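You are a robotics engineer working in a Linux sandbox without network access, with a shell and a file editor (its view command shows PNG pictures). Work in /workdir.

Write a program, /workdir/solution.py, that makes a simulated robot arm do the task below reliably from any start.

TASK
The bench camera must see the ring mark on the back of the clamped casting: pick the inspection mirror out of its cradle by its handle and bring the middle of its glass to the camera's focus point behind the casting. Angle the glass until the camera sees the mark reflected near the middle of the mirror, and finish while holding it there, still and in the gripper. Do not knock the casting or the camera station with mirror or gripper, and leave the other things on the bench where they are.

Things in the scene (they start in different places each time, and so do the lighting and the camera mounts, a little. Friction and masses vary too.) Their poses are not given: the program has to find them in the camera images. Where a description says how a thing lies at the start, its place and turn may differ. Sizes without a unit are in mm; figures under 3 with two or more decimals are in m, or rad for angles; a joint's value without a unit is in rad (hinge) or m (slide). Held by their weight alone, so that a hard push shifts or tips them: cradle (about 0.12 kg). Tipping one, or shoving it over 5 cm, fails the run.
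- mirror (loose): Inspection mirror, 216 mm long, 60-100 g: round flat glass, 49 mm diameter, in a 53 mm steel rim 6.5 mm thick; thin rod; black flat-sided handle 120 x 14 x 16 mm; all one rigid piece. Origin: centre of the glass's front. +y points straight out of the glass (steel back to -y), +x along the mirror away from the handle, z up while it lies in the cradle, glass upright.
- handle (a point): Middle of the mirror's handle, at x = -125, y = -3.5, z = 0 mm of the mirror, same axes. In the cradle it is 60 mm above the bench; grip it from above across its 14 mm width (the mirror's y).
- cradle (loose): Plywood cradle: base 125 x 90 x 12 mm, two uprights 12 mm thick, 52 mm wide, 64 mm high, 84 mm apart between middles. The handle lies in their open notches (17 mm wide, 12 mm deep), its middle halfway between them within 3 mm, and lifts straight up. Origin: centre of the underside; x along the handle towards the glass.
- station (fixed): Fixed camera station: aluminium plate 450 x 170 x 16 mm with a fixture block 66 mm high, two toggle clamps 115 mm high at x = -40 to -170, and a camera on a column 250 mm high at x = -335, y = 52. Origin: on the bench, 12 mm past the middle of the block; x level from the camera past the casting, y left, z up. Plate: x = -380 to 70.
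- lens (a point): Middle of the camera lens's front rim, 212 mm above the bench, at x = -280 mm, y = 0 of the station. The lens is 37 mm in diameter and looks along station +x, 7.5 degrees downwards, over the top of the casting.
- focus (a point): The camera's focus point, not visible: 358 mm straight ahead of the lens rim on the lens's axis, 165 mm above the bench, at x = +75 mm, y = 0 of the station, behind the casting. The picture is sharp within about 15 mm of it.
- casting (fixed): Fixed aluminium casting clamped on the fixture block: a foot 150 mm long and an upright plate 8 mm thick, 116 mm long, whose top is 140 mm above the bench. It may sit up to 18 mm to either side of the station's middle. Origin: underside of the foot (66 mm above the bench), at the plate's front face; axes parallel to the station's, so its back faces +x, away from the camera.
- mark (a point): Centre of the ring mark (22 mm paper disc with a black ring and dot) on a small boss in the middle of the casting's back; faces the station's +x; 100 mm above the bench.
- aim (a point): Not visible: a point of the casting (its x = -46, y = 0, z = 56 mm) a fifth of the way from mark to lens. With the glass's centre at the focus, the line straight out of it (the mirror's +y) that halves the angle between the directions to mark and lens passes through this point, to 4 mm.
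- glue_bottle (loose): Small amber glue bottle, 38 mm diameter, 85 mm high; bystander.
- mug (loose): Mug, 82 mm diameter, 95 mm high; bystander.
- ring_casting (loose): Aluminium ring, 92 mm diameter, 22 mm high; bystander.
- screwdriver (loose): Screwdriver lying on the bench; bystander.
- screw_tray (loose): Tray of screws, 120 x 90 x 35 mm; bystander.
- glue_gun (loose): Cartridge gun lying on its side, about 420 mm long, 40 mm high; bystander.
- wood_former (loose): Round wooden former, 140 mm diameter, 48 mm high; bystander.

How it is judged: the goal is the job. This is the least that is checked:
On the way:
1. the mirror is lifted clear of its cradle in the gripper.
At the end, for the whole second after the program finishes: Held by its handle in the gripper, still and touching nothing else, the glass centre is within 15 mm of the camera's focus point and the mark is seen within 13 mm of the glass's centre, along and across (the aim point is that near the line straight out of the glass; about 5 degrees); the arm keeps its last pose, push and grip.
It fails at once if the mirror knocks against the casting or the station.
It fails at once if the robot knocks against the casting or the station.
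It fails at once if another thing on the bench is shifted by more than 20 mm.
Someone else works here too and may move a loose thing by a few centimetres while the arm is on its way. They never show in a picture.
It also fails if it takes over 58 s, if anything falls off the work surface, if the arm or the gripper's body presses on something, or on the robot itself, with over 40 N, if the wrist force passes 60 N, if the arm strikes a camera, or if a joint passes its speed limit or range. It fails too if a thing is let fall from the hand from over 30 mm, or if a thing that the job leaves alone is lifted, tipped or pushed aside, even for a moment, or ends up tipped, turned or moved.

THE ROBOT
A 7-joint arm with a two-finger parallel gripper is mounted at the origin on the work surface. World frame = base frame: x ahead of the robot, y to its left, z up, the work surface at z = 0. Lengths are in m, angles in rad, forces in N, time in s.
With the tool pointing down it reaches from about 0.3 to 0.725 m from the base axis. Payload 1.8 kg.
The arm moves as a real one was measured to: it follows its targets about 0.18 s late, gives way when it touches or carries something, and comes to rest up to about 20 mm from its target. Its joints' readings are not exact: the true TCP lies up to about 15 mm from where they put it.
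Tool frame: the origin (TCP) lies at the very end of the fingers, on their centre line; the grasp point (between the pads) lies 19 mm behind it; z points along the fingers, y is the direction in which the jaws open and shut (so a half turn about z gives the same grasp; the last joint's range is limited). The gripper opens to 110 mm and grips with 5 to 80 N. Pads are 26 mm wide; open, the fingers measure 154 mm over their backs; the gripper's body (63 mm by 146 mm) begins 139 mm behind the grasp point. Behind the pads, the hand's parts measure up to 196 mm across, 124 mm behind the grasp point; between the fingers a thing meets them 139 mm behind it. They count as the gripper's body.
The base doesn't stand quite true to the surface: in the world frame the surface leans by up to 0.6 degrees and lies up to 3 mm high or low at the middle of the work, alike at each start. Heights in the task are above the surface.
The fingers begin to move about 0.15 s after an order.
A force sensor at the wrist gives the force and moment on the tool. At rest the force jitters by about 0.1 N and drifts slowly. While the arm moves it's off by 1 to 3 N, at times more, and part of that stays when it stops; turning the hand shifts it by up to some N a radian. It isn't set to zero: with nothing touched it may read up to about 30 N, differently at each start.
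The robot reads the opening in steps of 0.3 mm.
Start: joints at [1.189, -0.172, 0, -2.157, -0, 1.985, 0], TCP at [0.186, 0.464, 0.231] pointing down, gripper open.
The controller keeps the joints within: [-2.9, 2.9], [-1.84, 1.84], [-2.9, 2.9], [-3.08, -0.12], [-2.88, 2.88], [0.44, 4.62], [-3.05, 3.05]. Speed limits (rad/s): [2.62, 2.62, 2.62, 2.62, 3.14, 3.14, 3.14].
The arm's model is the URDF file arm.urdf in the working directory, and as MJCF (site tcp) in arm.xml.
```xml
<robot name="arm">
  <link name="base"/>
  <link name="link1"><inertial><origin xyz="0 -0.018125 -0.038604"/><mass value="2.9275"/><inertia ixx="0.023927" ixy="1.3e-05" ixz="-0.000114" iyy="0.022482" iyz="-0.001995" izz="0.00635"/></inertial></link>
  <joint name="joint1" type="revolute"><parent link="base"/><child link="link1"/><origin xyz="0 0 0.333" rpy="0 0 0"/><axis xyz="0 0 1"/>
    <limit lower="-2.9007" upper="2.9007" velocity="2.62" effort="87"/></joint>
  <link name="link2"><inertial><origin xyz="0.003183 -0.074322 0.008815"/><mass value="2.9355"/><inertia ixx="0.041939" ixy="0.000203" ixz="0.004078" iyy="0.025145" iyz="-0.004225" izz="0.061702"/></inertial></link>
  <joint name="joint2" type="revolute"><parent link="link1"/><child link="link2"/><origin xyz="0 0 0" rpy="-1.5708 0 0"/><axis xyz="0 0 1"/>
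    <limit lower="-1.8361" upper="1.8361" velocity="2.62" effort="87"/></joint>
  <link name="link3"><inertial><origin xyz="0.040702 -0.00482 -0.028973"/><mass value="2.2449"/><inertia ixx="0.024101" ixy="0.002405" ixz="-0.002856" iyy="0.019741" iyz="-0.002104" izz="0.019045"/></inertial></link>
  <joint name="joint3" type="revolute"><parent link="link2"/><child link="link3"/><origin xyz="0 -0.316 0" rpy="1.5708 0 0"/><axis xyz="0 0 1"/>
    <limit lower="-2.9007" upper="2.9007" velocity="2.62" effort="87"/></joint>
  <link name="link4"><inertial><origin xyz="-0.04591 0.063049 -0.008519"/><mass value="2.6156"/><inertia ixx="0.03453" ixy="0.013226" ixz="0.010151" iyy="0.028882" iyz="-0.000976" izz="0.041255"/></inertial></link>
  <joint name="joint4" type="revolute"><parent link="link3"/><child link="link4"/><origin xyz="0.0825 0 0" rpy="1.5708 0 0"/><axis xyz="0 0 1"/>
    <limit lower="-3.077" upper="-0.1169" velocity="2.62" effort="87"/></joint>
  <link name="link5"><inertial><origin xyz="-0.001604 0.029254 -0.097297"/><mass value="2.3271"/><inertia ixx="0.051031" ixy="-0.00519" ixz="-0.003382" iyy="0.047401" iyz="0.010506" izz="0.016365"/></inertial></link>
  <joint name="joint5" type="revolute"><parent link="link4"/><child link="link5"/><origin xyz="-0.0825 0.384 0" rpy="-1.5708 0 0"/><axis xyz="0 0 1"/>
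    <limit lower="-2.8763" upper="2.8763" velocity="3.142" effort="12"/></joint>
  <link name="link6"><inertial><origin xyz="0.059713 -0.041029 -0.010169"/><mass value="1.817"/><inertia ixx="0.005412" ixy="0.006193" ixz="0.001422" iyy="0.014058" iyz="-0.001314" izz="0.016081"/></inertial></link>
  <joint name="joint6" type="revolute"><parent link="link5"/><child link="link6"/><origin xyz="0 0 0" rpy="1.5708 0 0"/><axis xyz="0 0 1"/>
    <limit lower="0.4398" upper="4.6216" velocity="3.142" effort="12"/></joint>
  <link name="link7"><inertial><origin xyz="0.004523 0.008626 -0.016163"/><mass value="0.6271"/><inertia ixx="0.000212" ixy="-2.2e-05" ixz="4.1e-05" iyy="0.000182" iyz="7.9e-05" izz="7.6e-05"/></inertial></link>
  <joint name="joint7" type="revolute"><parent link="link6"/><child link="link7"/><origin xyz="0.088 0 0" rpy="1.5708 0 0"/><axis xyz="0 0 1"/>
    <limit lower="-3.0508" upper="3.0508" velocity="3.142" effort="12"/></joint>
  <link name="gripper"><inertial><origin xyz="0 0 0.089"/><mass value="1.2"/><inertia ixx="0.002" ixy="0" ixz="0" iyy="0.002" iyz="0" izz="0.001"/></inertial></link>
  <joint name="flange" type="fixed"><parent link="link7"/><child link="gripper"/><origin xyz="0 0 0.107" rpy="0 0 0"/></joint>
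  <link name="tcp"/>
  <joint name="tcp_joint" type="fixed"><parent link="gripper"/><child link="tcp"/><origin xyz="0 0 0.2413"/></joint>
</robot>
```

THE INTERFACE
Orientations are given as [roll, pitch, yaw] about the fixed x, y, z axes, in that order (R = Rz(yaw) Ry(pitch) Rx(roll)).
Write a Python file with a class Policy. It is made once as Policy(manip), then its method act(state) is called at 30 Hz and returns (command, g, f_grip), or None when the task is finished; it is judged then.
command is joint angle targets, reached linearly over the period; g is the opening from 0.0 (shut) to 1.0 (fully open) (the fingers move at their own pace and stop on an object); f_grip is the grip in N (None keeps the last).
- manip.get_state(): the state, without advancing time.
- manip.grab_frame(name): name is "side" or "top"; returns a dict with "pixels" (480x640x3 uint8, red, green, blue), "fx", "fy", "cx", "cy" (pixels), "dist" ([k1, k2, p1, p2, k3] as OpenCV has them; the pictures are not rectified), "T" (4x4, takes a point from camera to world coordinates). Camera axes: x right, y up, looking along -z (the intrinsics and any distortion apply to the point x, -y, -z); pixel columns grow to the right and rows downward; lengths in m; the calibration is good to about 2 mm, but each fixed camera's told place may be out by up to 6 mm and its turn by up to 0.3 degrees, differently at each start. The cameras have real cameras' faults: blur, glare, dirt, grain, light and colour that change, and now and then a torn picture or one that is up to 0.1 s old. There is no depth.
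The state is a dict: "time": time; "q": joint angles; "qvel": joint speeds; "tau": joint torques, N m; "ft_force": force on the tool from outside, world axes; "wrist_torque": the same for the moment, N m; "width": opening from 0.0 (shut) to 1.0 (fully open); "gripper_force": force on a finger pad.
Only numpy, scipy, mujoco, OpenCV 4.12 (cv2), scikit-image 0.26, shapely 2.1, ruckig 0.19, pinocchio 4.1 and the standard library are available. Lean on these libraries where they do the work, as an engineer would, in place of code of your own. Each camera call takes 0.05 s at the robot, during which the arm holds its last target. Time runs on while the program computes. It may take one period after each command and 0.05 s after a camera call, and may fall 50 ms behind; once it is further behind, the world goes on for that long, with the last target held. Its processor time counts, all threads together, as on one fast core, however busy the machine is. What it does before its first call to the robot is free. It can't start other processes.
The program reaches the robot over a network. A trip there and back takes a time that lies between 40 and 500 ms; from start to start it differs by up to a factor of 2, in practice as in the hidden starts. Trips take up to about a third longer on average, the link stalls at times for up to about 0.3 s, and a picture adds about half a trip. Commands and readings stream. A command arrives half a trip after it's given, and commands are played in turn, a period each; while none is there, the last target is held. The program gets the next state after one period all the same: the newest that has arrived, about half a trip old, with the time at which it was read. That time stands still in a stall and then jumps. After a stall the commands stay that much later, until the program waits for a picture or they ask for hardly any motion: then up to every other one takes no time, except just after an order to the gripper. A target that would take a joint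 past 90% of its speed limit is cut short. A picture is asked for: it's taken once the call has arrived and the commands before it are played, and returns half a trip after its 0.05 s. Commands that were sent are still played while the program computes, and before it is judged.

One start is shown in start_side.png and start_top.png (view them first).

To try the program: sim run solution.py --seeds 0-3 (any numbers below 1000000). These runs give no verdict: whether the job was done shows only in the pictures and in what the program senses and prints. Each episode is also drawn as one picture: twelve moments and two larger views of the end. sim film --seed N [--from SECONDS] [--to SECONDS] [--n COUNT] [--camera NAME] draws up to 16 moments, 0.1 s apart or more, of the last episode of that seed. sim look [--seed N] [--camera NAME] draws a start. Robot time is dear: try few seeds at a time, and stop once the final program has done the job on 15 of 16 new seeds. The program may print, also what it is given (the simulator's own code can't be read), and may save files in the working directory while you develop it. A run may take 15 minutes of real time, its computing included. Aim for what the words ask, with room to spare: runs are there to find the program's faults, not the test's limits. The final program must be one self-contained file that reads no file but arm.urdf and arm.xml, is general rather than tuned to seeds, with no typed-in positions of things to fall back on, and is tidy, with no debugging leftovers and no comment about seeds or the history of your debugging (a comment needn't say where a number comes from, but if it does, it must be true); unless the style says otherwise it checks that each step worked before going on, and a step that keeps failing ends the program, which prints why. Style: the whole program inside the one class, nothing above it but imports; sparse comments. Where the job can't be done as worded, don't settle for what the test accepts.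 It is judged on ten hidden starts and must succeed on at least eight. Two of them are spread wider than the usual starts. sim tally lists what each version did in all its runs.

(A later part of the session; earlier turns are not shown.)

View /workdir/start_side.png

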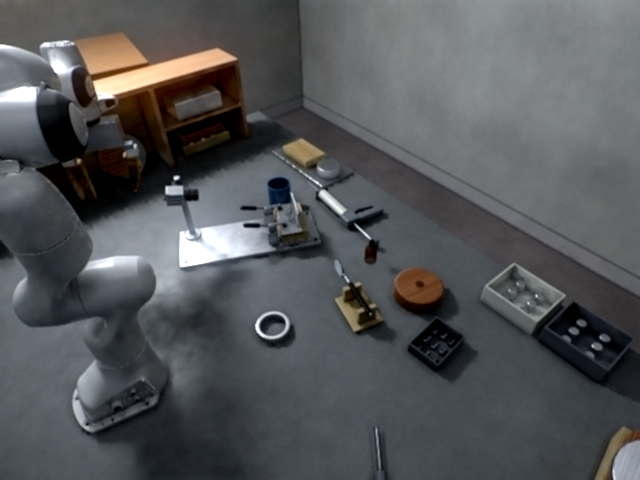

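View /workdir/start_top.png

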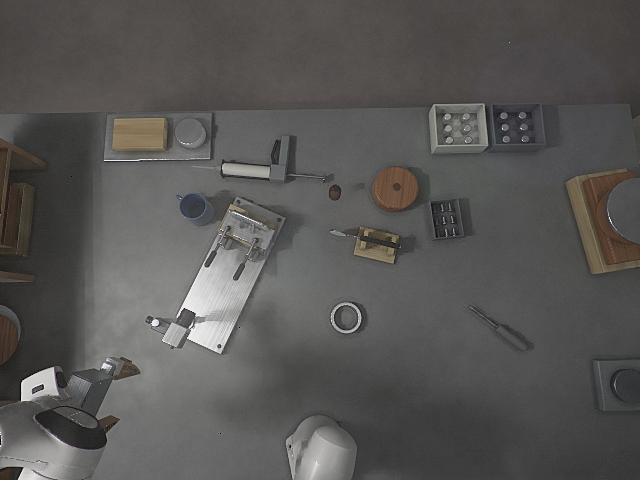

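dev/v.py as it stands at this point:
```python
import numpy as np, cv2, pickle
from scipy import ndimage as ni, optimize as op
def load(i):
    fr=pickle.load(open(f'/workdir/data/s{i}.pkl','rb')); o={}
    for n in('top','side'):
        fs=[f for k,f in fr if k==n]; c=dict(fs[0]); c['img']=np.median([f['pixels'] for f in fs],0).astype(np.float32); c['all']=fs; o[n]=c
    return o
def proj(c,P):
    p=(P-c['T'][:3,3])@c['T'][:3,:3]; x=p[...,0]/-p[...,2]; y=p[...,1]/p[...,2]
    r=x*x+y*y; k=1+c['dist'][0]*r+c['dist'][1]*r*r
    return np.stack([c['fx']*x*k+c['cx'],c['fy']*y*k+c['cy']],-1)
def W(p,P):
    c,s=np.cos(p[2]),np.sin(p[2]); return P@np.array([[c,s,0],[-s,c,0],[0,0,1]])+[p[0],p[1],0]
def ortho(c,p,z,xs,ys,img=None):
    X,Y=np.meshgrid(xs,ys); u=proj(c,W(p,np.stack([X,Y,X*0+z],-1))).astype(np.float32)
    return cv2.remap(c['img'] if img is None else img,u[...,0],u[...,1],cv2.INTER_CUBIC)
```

```bash
cd /workdir; cat > solution.py <<'E'
import itertools

import cv2
import mujoco
import numpy as np
from scipy.spatial import ConvexHull
from scipy.spatial.transform import Rotation
from scipy.stats import qmc


class Policy:
    """Holds the inspection mirror at the bench camera's focus, angled to show the mark."""

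    DT = 1 / 30
    OPENING = 0.110
    PAD_DEPTH = 0.019
    HANDLE = np.array([-0.125, -0.0035, 0.0])
    HANDLE_HEIGHT = 0.060
    FOCUS = np.array([0.075, 0.0, 0.165])
    AIM = np.array([-0.046, 0.0, 0.056])
    CASTING = np.array([-0.003, 0.0, 0.066])

    class Failure(Exception):
        pass

    def __init__(self, manip):
        cv2.setNumThreads(1)
        self.manip = manip
        self.model = mujoco.MjModel.from_xml_path("arm.xml")
        self.data = mujoco.MjData(self.model)
        self.spread = (2 * qmc.Sobol(6, scramble=False).random_base2(13)[1:] - 1).astype(np.float32)
        self.build_shapes()

    # Geometry

    @staticmethod
    def pose(xyz=(0, 0, 0), rotvec=(0, 0, 0)):
        T = np.eye(4)
        T[:3, :3] = cv2.Rodrigues(np.array(rotvec, float))[0]
        T[:3, 3] = xyz
        return T

    @staticmethod
    def apply(T, points):
        return points @ T[:3, :3].T + T[:3, 3]

    @staticmethod
    def solid(look, vertices_mm, weight=1.0):
        vertices = np.array(vertices_mm, float) / 1000
        planes = np.unique(ConvexHull(vertices).equations.round(6), axis=0)
        return dict(look=look, vertices=vertices, planes=planes, weight=weight)

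    def box(self, look, xs, ys, zs, weight=1.0):
        return self.solid(look, list(itertools.product(xs, ys, zs)), weight)

    def cylinder(self, look, a, b, radius, weight=1.0):
        across = np.linalg.svd([np.subtract(b, a)])[2][1:]
        angles = np.arange(16) * np.pi / 8
        ring = radius * np.c_[np.cos(angles), np.sin(angles)] @ across
        return self.solid(look, np.vstack([ring + a, ring + b]), weight)

    def placed(self, T, solids):
        inverse = np.linalg.inv(T)
        return [dict(s, vertices=self.apply(T, s["vertices"]), planes=s["planes"] @ inverse) for s in solids]

    def build_shapes(self):
        """Each thing is a list of convex solids, given in mm in its own frame."""
        box, cylinder = self.box, self.cylinder
        self.station_shape = [
            box("metal", (-380, 70), (-85, 85), (15, 16), 0.5),
            box("wood", (-57, 33), (-75, 75), (40, 66), 0.5),
            cylinder("dark", (-280, 0, 212), (-322, 0, 217.5), 18.5),
            box("metal", (-369, -320), (-22, 22), (199, 243), 0.5),
            cylinder("metal", (-335, 52, 24), (-335, 52, 250), 9, 0.5),
            box(None, (-350, -320), (22, 66), (205, 233)),
        ]
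        for side in (-1, 1):
            self.station_shape += [
                cylinder("dark", (-166, 45 * side, 109), (-117, 45 * side, 97), 7.5, 1.5),
                cylinder("dark", (53, 69 * side, 16), (53, 69 * side, 19), 5.5, 1.5),
                cylinder("dark", (-361, 69 * side, 16), (-361, 69 * side, 19), 5.5, 1.5),
                box(None, (-95, -62), (33 * side, 57 * side), (16, 90)),
            ]
        self.casting_shape = [
            box("metal", (-48, 11), (-75, 75), (0, 8)),
            box("metal", (0, 8), (-58, 58), (8, 74)),
        ]
        self.cradle_shape = [box("wood", (-62.5, 62.5), (-45, 45), (0, 12))]
        for x in (-48, 36):
            self.cradle_shape += [box(None, (x, x + 12), (-26, 26), (12, 52))]
            self.cradle_shape += [box(None, (x, x + 12), (8.5 * s, 26 * s), (52, 64)) for s in (-1, 1)]
        self.mirror_shape = [
            box("dark", (-185, -65), (-10.5, 3.5), (-8, 8), 1.5),
            cylinder("metal", (-65, -3.5, 0), (-26, -3.5, 0), 3),
            cylinder("metal", (0, -6.5, 0), (0, 0, 0), 26.5),
        ]

    # Vision

    @staticmethod
    def project(view, points):
        p = (points - view["T"][:3, 3]) @ view["T"][:3, :3]
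        x, y = -p[..., 0] / p[..., 2], p[..., 1] / p[..., 2]
        k1, k2, p1, p2, k3 = view["dist"]
        r2 = x * x + y * y
        gain = 1 + r2 * (k1 + r2 * (k2 + r2 * k3)) + 2 * (p1 * y + p2 * x)
        return np.stack([view["fx"] * (x * gain + p2 * r2) + view["cx"],
                         view["fy"] * (y * gain + p1 * r2) + view["cy"]], -1)

    @staticmethod
    def make_view(frames):
        """Merges frames; "slopes" holds the x and y gradients of log brightness, then of yellowness."""
        stack = np.array([f["pixels"] for f in frames], np.float32)
        rgb = stack.mean(0) if len(stack) < 3 else (stack.sum(0) - stack.max(0) - stack.min(0)) / (len(stack) - 2)
        bright = np.log(cv2.GaussianBlur(cv2.cvtColor(rgb, cv2.COLOR_RGB2GRAY), (0, 0), 0.6) + 40)
        colour = np.log(cv2.GaussianBlur(rgb, (0, 0), 0.8) + 20)
        yellow = (colour[..., 0] + colour[..., 1]) / 2 - colour[..., 2]
        slopes = [cv2.Scharr(c, cv2.CV_32F, dx, 1 - dx, scale=1 / 32) for c in (bright, yellow) for dx in (1, 0)]
        return dict(frames[0], rgb=rgb, bright=bright, yellow=yellow, slopes=cv2.merge(slopes))

    @staticmethod
    def hidden(eye, points, solid):
        normals, offsets = solid["planes"][:, :3], solid["planes"][:, 3]
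        rate = (eye - points) @ normals.T + 1e-12
        t = -(points @ normals.T + offsets - 0.0005) / rate
        return np.where(rate < 0, t, 0).max(1).clip(0) < np.where(rate > 0, t, 1).min(1)

    def outline(self, view, solids, screens):
        """Visible silhouette samples: rows of point (3), outward image normal (2), look and weight."""
        rows = [np.empty((0, 7))]
        for solid in solids:
            if solid["look"] is None:
                continue
            vertices = solid["vertices"]
            uv = self.project(view, vertices)
            hull = cv2.convexHull(uv.astype(np.float32), returnPoints=False).ravel()
            hull = np.r_[hull, hull[0]]
            edges = np.diff(uv[hull], axis=0)
            lengths = np.linalg.norm(edges, axis=1)
            run = np.r_[0, np.cumsum(lengths)]
            step = np.clip(run[-1] / 70, 1.5, 4)
            at = np.arange(step / 2, run[-1], step)
            edge = np.searchsorted(run, at) - 1
            points = np.column_stack([np.interp(at, run, c) for c in vertices[hull].T])
            normals = edges[edge, ::-1] * (1, -1) / lengths[edge, None]
            seen = np.ones(len(at), bool)
            for other in solids + screens:
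                if other is not solid:
                    seen &= ~self.hidden(view["T"][:3, 3], points, other)
            tags = [("metal", "dark", "wood").index(solid["look"]), solid["weight"] * step]
            rows.append(np.c_[points, normals, np.tile(tags, (len(at), 1))][seen])
        return np.vstack(rows)

    def scorer(self, view, shape, T, axes, screens):
        """Returns a function giving the edge evidence for small moves of T, and the most it can give."""
        rows = self.outline(view, self.placed(T, shape), screens)
        if not len(rows):
            return lambda moves: np.zeros(len(moves)), 0.0
        local = self.apply(np.linalg.inv(T), rows[:, :3])
        uv = self.project(view, rows[:, :3]).ravel()
        jacobian = np.float32([(self.project(view, self.apply(T @ self.pose(d[:3], d[3:]), local)).ravel() - uv) / 1e-4
                               for d in 1e-4 * np.eye(6)[axes]])
        uv, (nx, ny, look, weight) = np.float32(uv), np.float32(rows[:, 3:].T)

        def score(moves):
            where = (np.float32(moves) @ jacobian + uv).reshape(len(moves), -1, 2)
            g = cv2.remap(view["slopes"], where, None, cv2.INTER_LINEAR)
            gx, gy = np.where(look == 2, -g[..., 2], g[..., 0]), np.where(look == 2, -g[..., 3], g[..., 1])
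            across, along = gx * nx + gy * ny, np.abs(gx * ny - gy * nx)
            size = np.abs(across)
            return ((np.where(look == 0, size, across) - 0.5 * along) / (size + along + 0.06)) @ weight

        return score, weight.sum()

    def fit(self, views, shape, T, span, screens=(), tries=2000):
        """Best pose within +-span (x, y, z and turns, in T's own axes) of T, and its mean edge evidence."""
        axes = np.flatnonzero(span)
        span = np.array(span, float)[axes]
        fine = np.minimum(span, np.where(axes < 3, 0.003, 0.025))
        for reach, count, keep in ((span, tries, 6), (fine, 100, 2)):
            scorers = [self.scorer(view, shape, T, axes, list(screens)) for view in views]
            moves = self.spread[:count, :len(axes)] * reach
            for scale in (1.0, 0.5, 0.25, None):
                scores = sum(score(moves) for score, _ in scorers)
                best = moves[np.argsort(-scores)[:keep]]
                if scale:
                    moves = (best[:, None] + self.spread[:40, :len(axes)] * fine * scale).reshape(-1, len(axes))
            move = np.zeros(6)
            move[axes] = best[0]
            T = T @ self.pose(move[:3], move[3:])
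        return T, scores.max() / max(sum(most for _, most in scorers), 30.0)

    def find_rectangles(self, view, channel, length, width, height, count):
        """Poses on the bench of the likeliest level rectangles of that size."""
        cell, margin = 0.005, int(np.hypot(length, width) / 0.01) + 2
        xs, ys = cell * np.arange(40 - margin, 170 + margin), cell * np.arange(-130 - margin, 130 + margin)
        grid = np.stack(np.broadcast_arrays(xs[:, None], ys, height), -1)
        plan = cv2.remap(view[channel], np.float32(self.project(view, grid)), None, cv2.INTER_LINEAR,
                         borderMode=cv2.BORDER_REPLICATE)
        slope = np.stack(np.gradient(cv2.GaussianBlur(plan, (0, 0), 0.7)), -1)
        slope /= np.linalg.norm(slope, axis=2, keepdims=True) + 0.04
        yaws = np.arange(0, np.pi, 0.012 / length)
        votes = np.zeros((len(yaws), len(xs) - 2 * margin, len(ys) - 2 * margin), np.float32)
        for vote, yaw in zip(votes, yaws):
            for quarter, (out, along) in enumerate([(length, width), (width, length)] * 2):
                c, s = np.cos(yaw + quarter * np.pi / 2), np.sin(yaw + quarter * np.pi / 2)
                edge = -slope @ np.float32([c, s])
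                if channel == "bright":
                    edge = np.abs(edge) - np.abs(slope @ np.float32([-s, c]))
                for t in np.arange(0.007 - along / 2, along / 2, 0.015):
                    i, j = margin + round((c * out / 2 - s * t) / cell), margin + round((s * out / 2 + c * t) / cell)
                    vote += edge[i:i + vote.shape[0], j:j + vote.shape[1]]
        peaks, found = votes.max(0), []
        for _ in range(count):
            j, i = cv2.minMaxLoc(peaks)[3]
            yaw = yaws[votes[:, i, j].argmax()]
            found += [self.pose((xs[i + margin], ys[j + margin], 0), (0, 0, yaw + flip)) for flip in (0, np.pi)]
            cv2.circle(peaks, (j, i), 5, -1e3, -1)
        return found
E
cat > dev/t.py <<'E'
import sys,os,pickle,time,numpy as np,cv2
os.chdir('/workdir');sys.path.insert(0,'/workdir')
from solution import Policy
from scipy.spatial.transform import Rotation
np.set_printoptions(precision=1,suppress=True,linewidth=170)
P=Policy(None)
def views(i):
    fr=pickle.load(open(f'data/s{i}.pkl','rb'))
    return [P.make_view([f for k,f in fr if k==n]) for n in('top','side')]
def rel(A,B):
    D=np.linalg.inv(A)@B; return np.r_[D[:3,3]*1000,np.degrees(Rotation.from_matrix(D[:3,:3]).as_rotvec())]
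def draw(v,solids,screens=[],c=None,half=(45,45),k=5,dots=True):
    r=P.outline(v,solids,list(screens));uv=P.project(v,r[:,:3])
    c=np.round(uv.mean(0) if c is None else P.project(v,c));o=c-half
    im=cv2.warpAffine(v['rgb'],np.array([[k,0,-o[0]*k],[0,k,-o[1]*k]],float),(2*half[0]*k,2*half[1]*k),flags=cv2.INTER_CUBIC)
    im=np.clip(im*max(1,110/im.mean()),0,255).astype(np.uint8)[...,::-1].copy()
    if dots:
      for u,l in zip((uv-o)*k,r[:,5]): cv2.circle(im,tuple(np.round(u).astype(int).tolist()),1,[(0,0,255),(0,255,0),(255,0,0),(255,255,0)][int(l)],-1)
    return im
def mosaic(ims,n,name):
    ims=list(ims)
    while len(ims)%n: ims.append(ims[0]*0)
    cv2.imwrite('data/'+name+'.png',np.vstack([np.hstack(ims[i:i+n]) for i in range(0,len(ims),n)]))
E
cat > dev/b.py <<'E'
from t import *
A=[];B=[]
seat=P.pose((0,0,.06)-P.HANDLE); loaded=P.cradle_shape+P.placed(seat,P.mirror_shape)
for i in range(10):
    top,side=views(i);t0=time.process_time()
    sh=P.station_shape+[dict(s,look=None) for s in P.placed(P.pose(P.CASTING),P.casting_shape)]
    r=[P.fit([top],sh,T@P.pose((.155,0,0)),(.012,.01,0,0,0,.03),tries=300) for T in P.find_rectangles(top,'bright',.45,.17,.016,2)]
    S,q=max(r,key=lambda x:x[1]);t1=time.process_time()
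    S2,q2=P.fit([side],sh,S,(.025,.025,0,0,0,.015))
    r2=[P.fit([top],loaded,T,(.008,.008,0,0,0,.1),tries=300) for T in P.find_rectangles(top,'yellow',.125,.09,.012,4)]
    C,q3=max(r2,key=lambda x:x[1])
    side['T']=S@np.linalg.inv(S2)@side['T']
    C2,q4=P.fit([side],loaded,C,(.02,.02,0,0,0,.05))
    print(i,np.array([x[1] for x in r])*100,rel(S,S2)[[0,1,5]],round(q2,2),np.array([x[1] for x in r2])*100,rel(np.eye(4),C)[[0,1,5]],rel(C,C2)[[0,1,5]],round(q4,2),round(t1-t0,2),round(time.process_time()-t1,2))
    A+=[draw(v,P.placed(S,sh),half=(100,85),k=3) for v in(top,side)]
    B+=[draw(top,P.placed(C,loaded),k=4),draw(side,P.placed(C2,loaded),k=4)]
mosaic(A[:12],4,'a');mosaic(B,6,'b')
E
cd dev; OMP_NUM_THREADS=1 python b.py
```

View /workdir/data/a.png

View /workdir/data/b.png

```text
0 [31.2 57.5 18.9 24.1] [17.9 -8.2 -0. ] 0.49 [50.7 47.   6.9 13.8 13.5 12.1  8.9 12.9] [ 543.5 -249.2   58.6] [ 2.9  5.6 -3.1] 0.35 0.23 0.12
1 [28.4 56.9 16.7 14.8] [  2.9 -11.6   0. ] 0.54 [55.6 46.   9.9  7.7  5.9  8.1  7.9  8. ] [ 424.5 -273.7   34.4] [ 0.5 -1.7  3.3] 0.41 0.23 0.12
2 [26.7 56.4 17.5 16. ] [-2.1 -6.1 -0.2] 0.43 [51.9 45.1  9.1  9.6  4.9  5.   5.6  8.1] [ 580.3 -400.7   56.3] [ 9.  -4.8 -0. ] 0.38 0.22 0.12
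3 [26.7 60.2 15.8 21.9] [-2.5 -2.4 -0. ] 0.46 [50.6 47.6 15.3 11.6  5.5  5.7  7.2  7.2] [ 478.6 -336.3   41.2] [-1.6  0.4  1.7] 0.41 0.23 0.12
4 [25.1 56.9 33.8 33.6] [ 1.3 -5.8 -0.2] 0.54 [51.7 45.8  5.3  9.6  6.4  7.9 16.7  9.2] [ 434.6 -278.9   57.6] [0.5 0.5 1. ] 0.4 0.23 0.12
5 [32.4 55.3 21.3 52.2] [-2.  -6.5 -0.2] 0.43 [51.6 47.2 10.3 11.5  7.   8.2 38.8 34.7] [ 367.5 -214.5   44.1] [4.4 4.6 0.6] 0.23 0.24 0.12
6 [26.4 60.2 15.5 11.3] [-5.7 -0.7  0.4] 0.38 [53.  46.1 12.7 12.8  7.5  7.6 14.2  9.3] [ 547.5 -404.6   47.1] [-3.8  4.5 -0.1] 0.39 0.24 0.12
7 [28.4 58.7 16.8 14.5] [ 1.8  5.6 -0.1] 0.52 [51.6 43.9  6.2  6.2  6.6 10.8  8.2  7.6] [ 559.8 -252.2   73.8] [-4.9  1.6  0.1] 0.32 0.23 0.12
8 [29.8 58.4 18.3 22.4] [-10.5 -12.8  -0.2] 0.43 [46.5 42.5 13.5 11.6  6.8  7.   5.5  6.5] [ 387.8 -233.2   37.4] [-0.4 -2.9  0.9] 0.39 0.23 0.12
9 [29.5 62.5 20.5 24.8] [  2.7 -13.2  -0.1] 0.49 [52.9 45.7  5.8  5.6  7.4  7.2 12.1 12.5] [ 457.  -296.    46.3] [ 5.9 -0.4  1.1] 0.34 0.23 0.12
```

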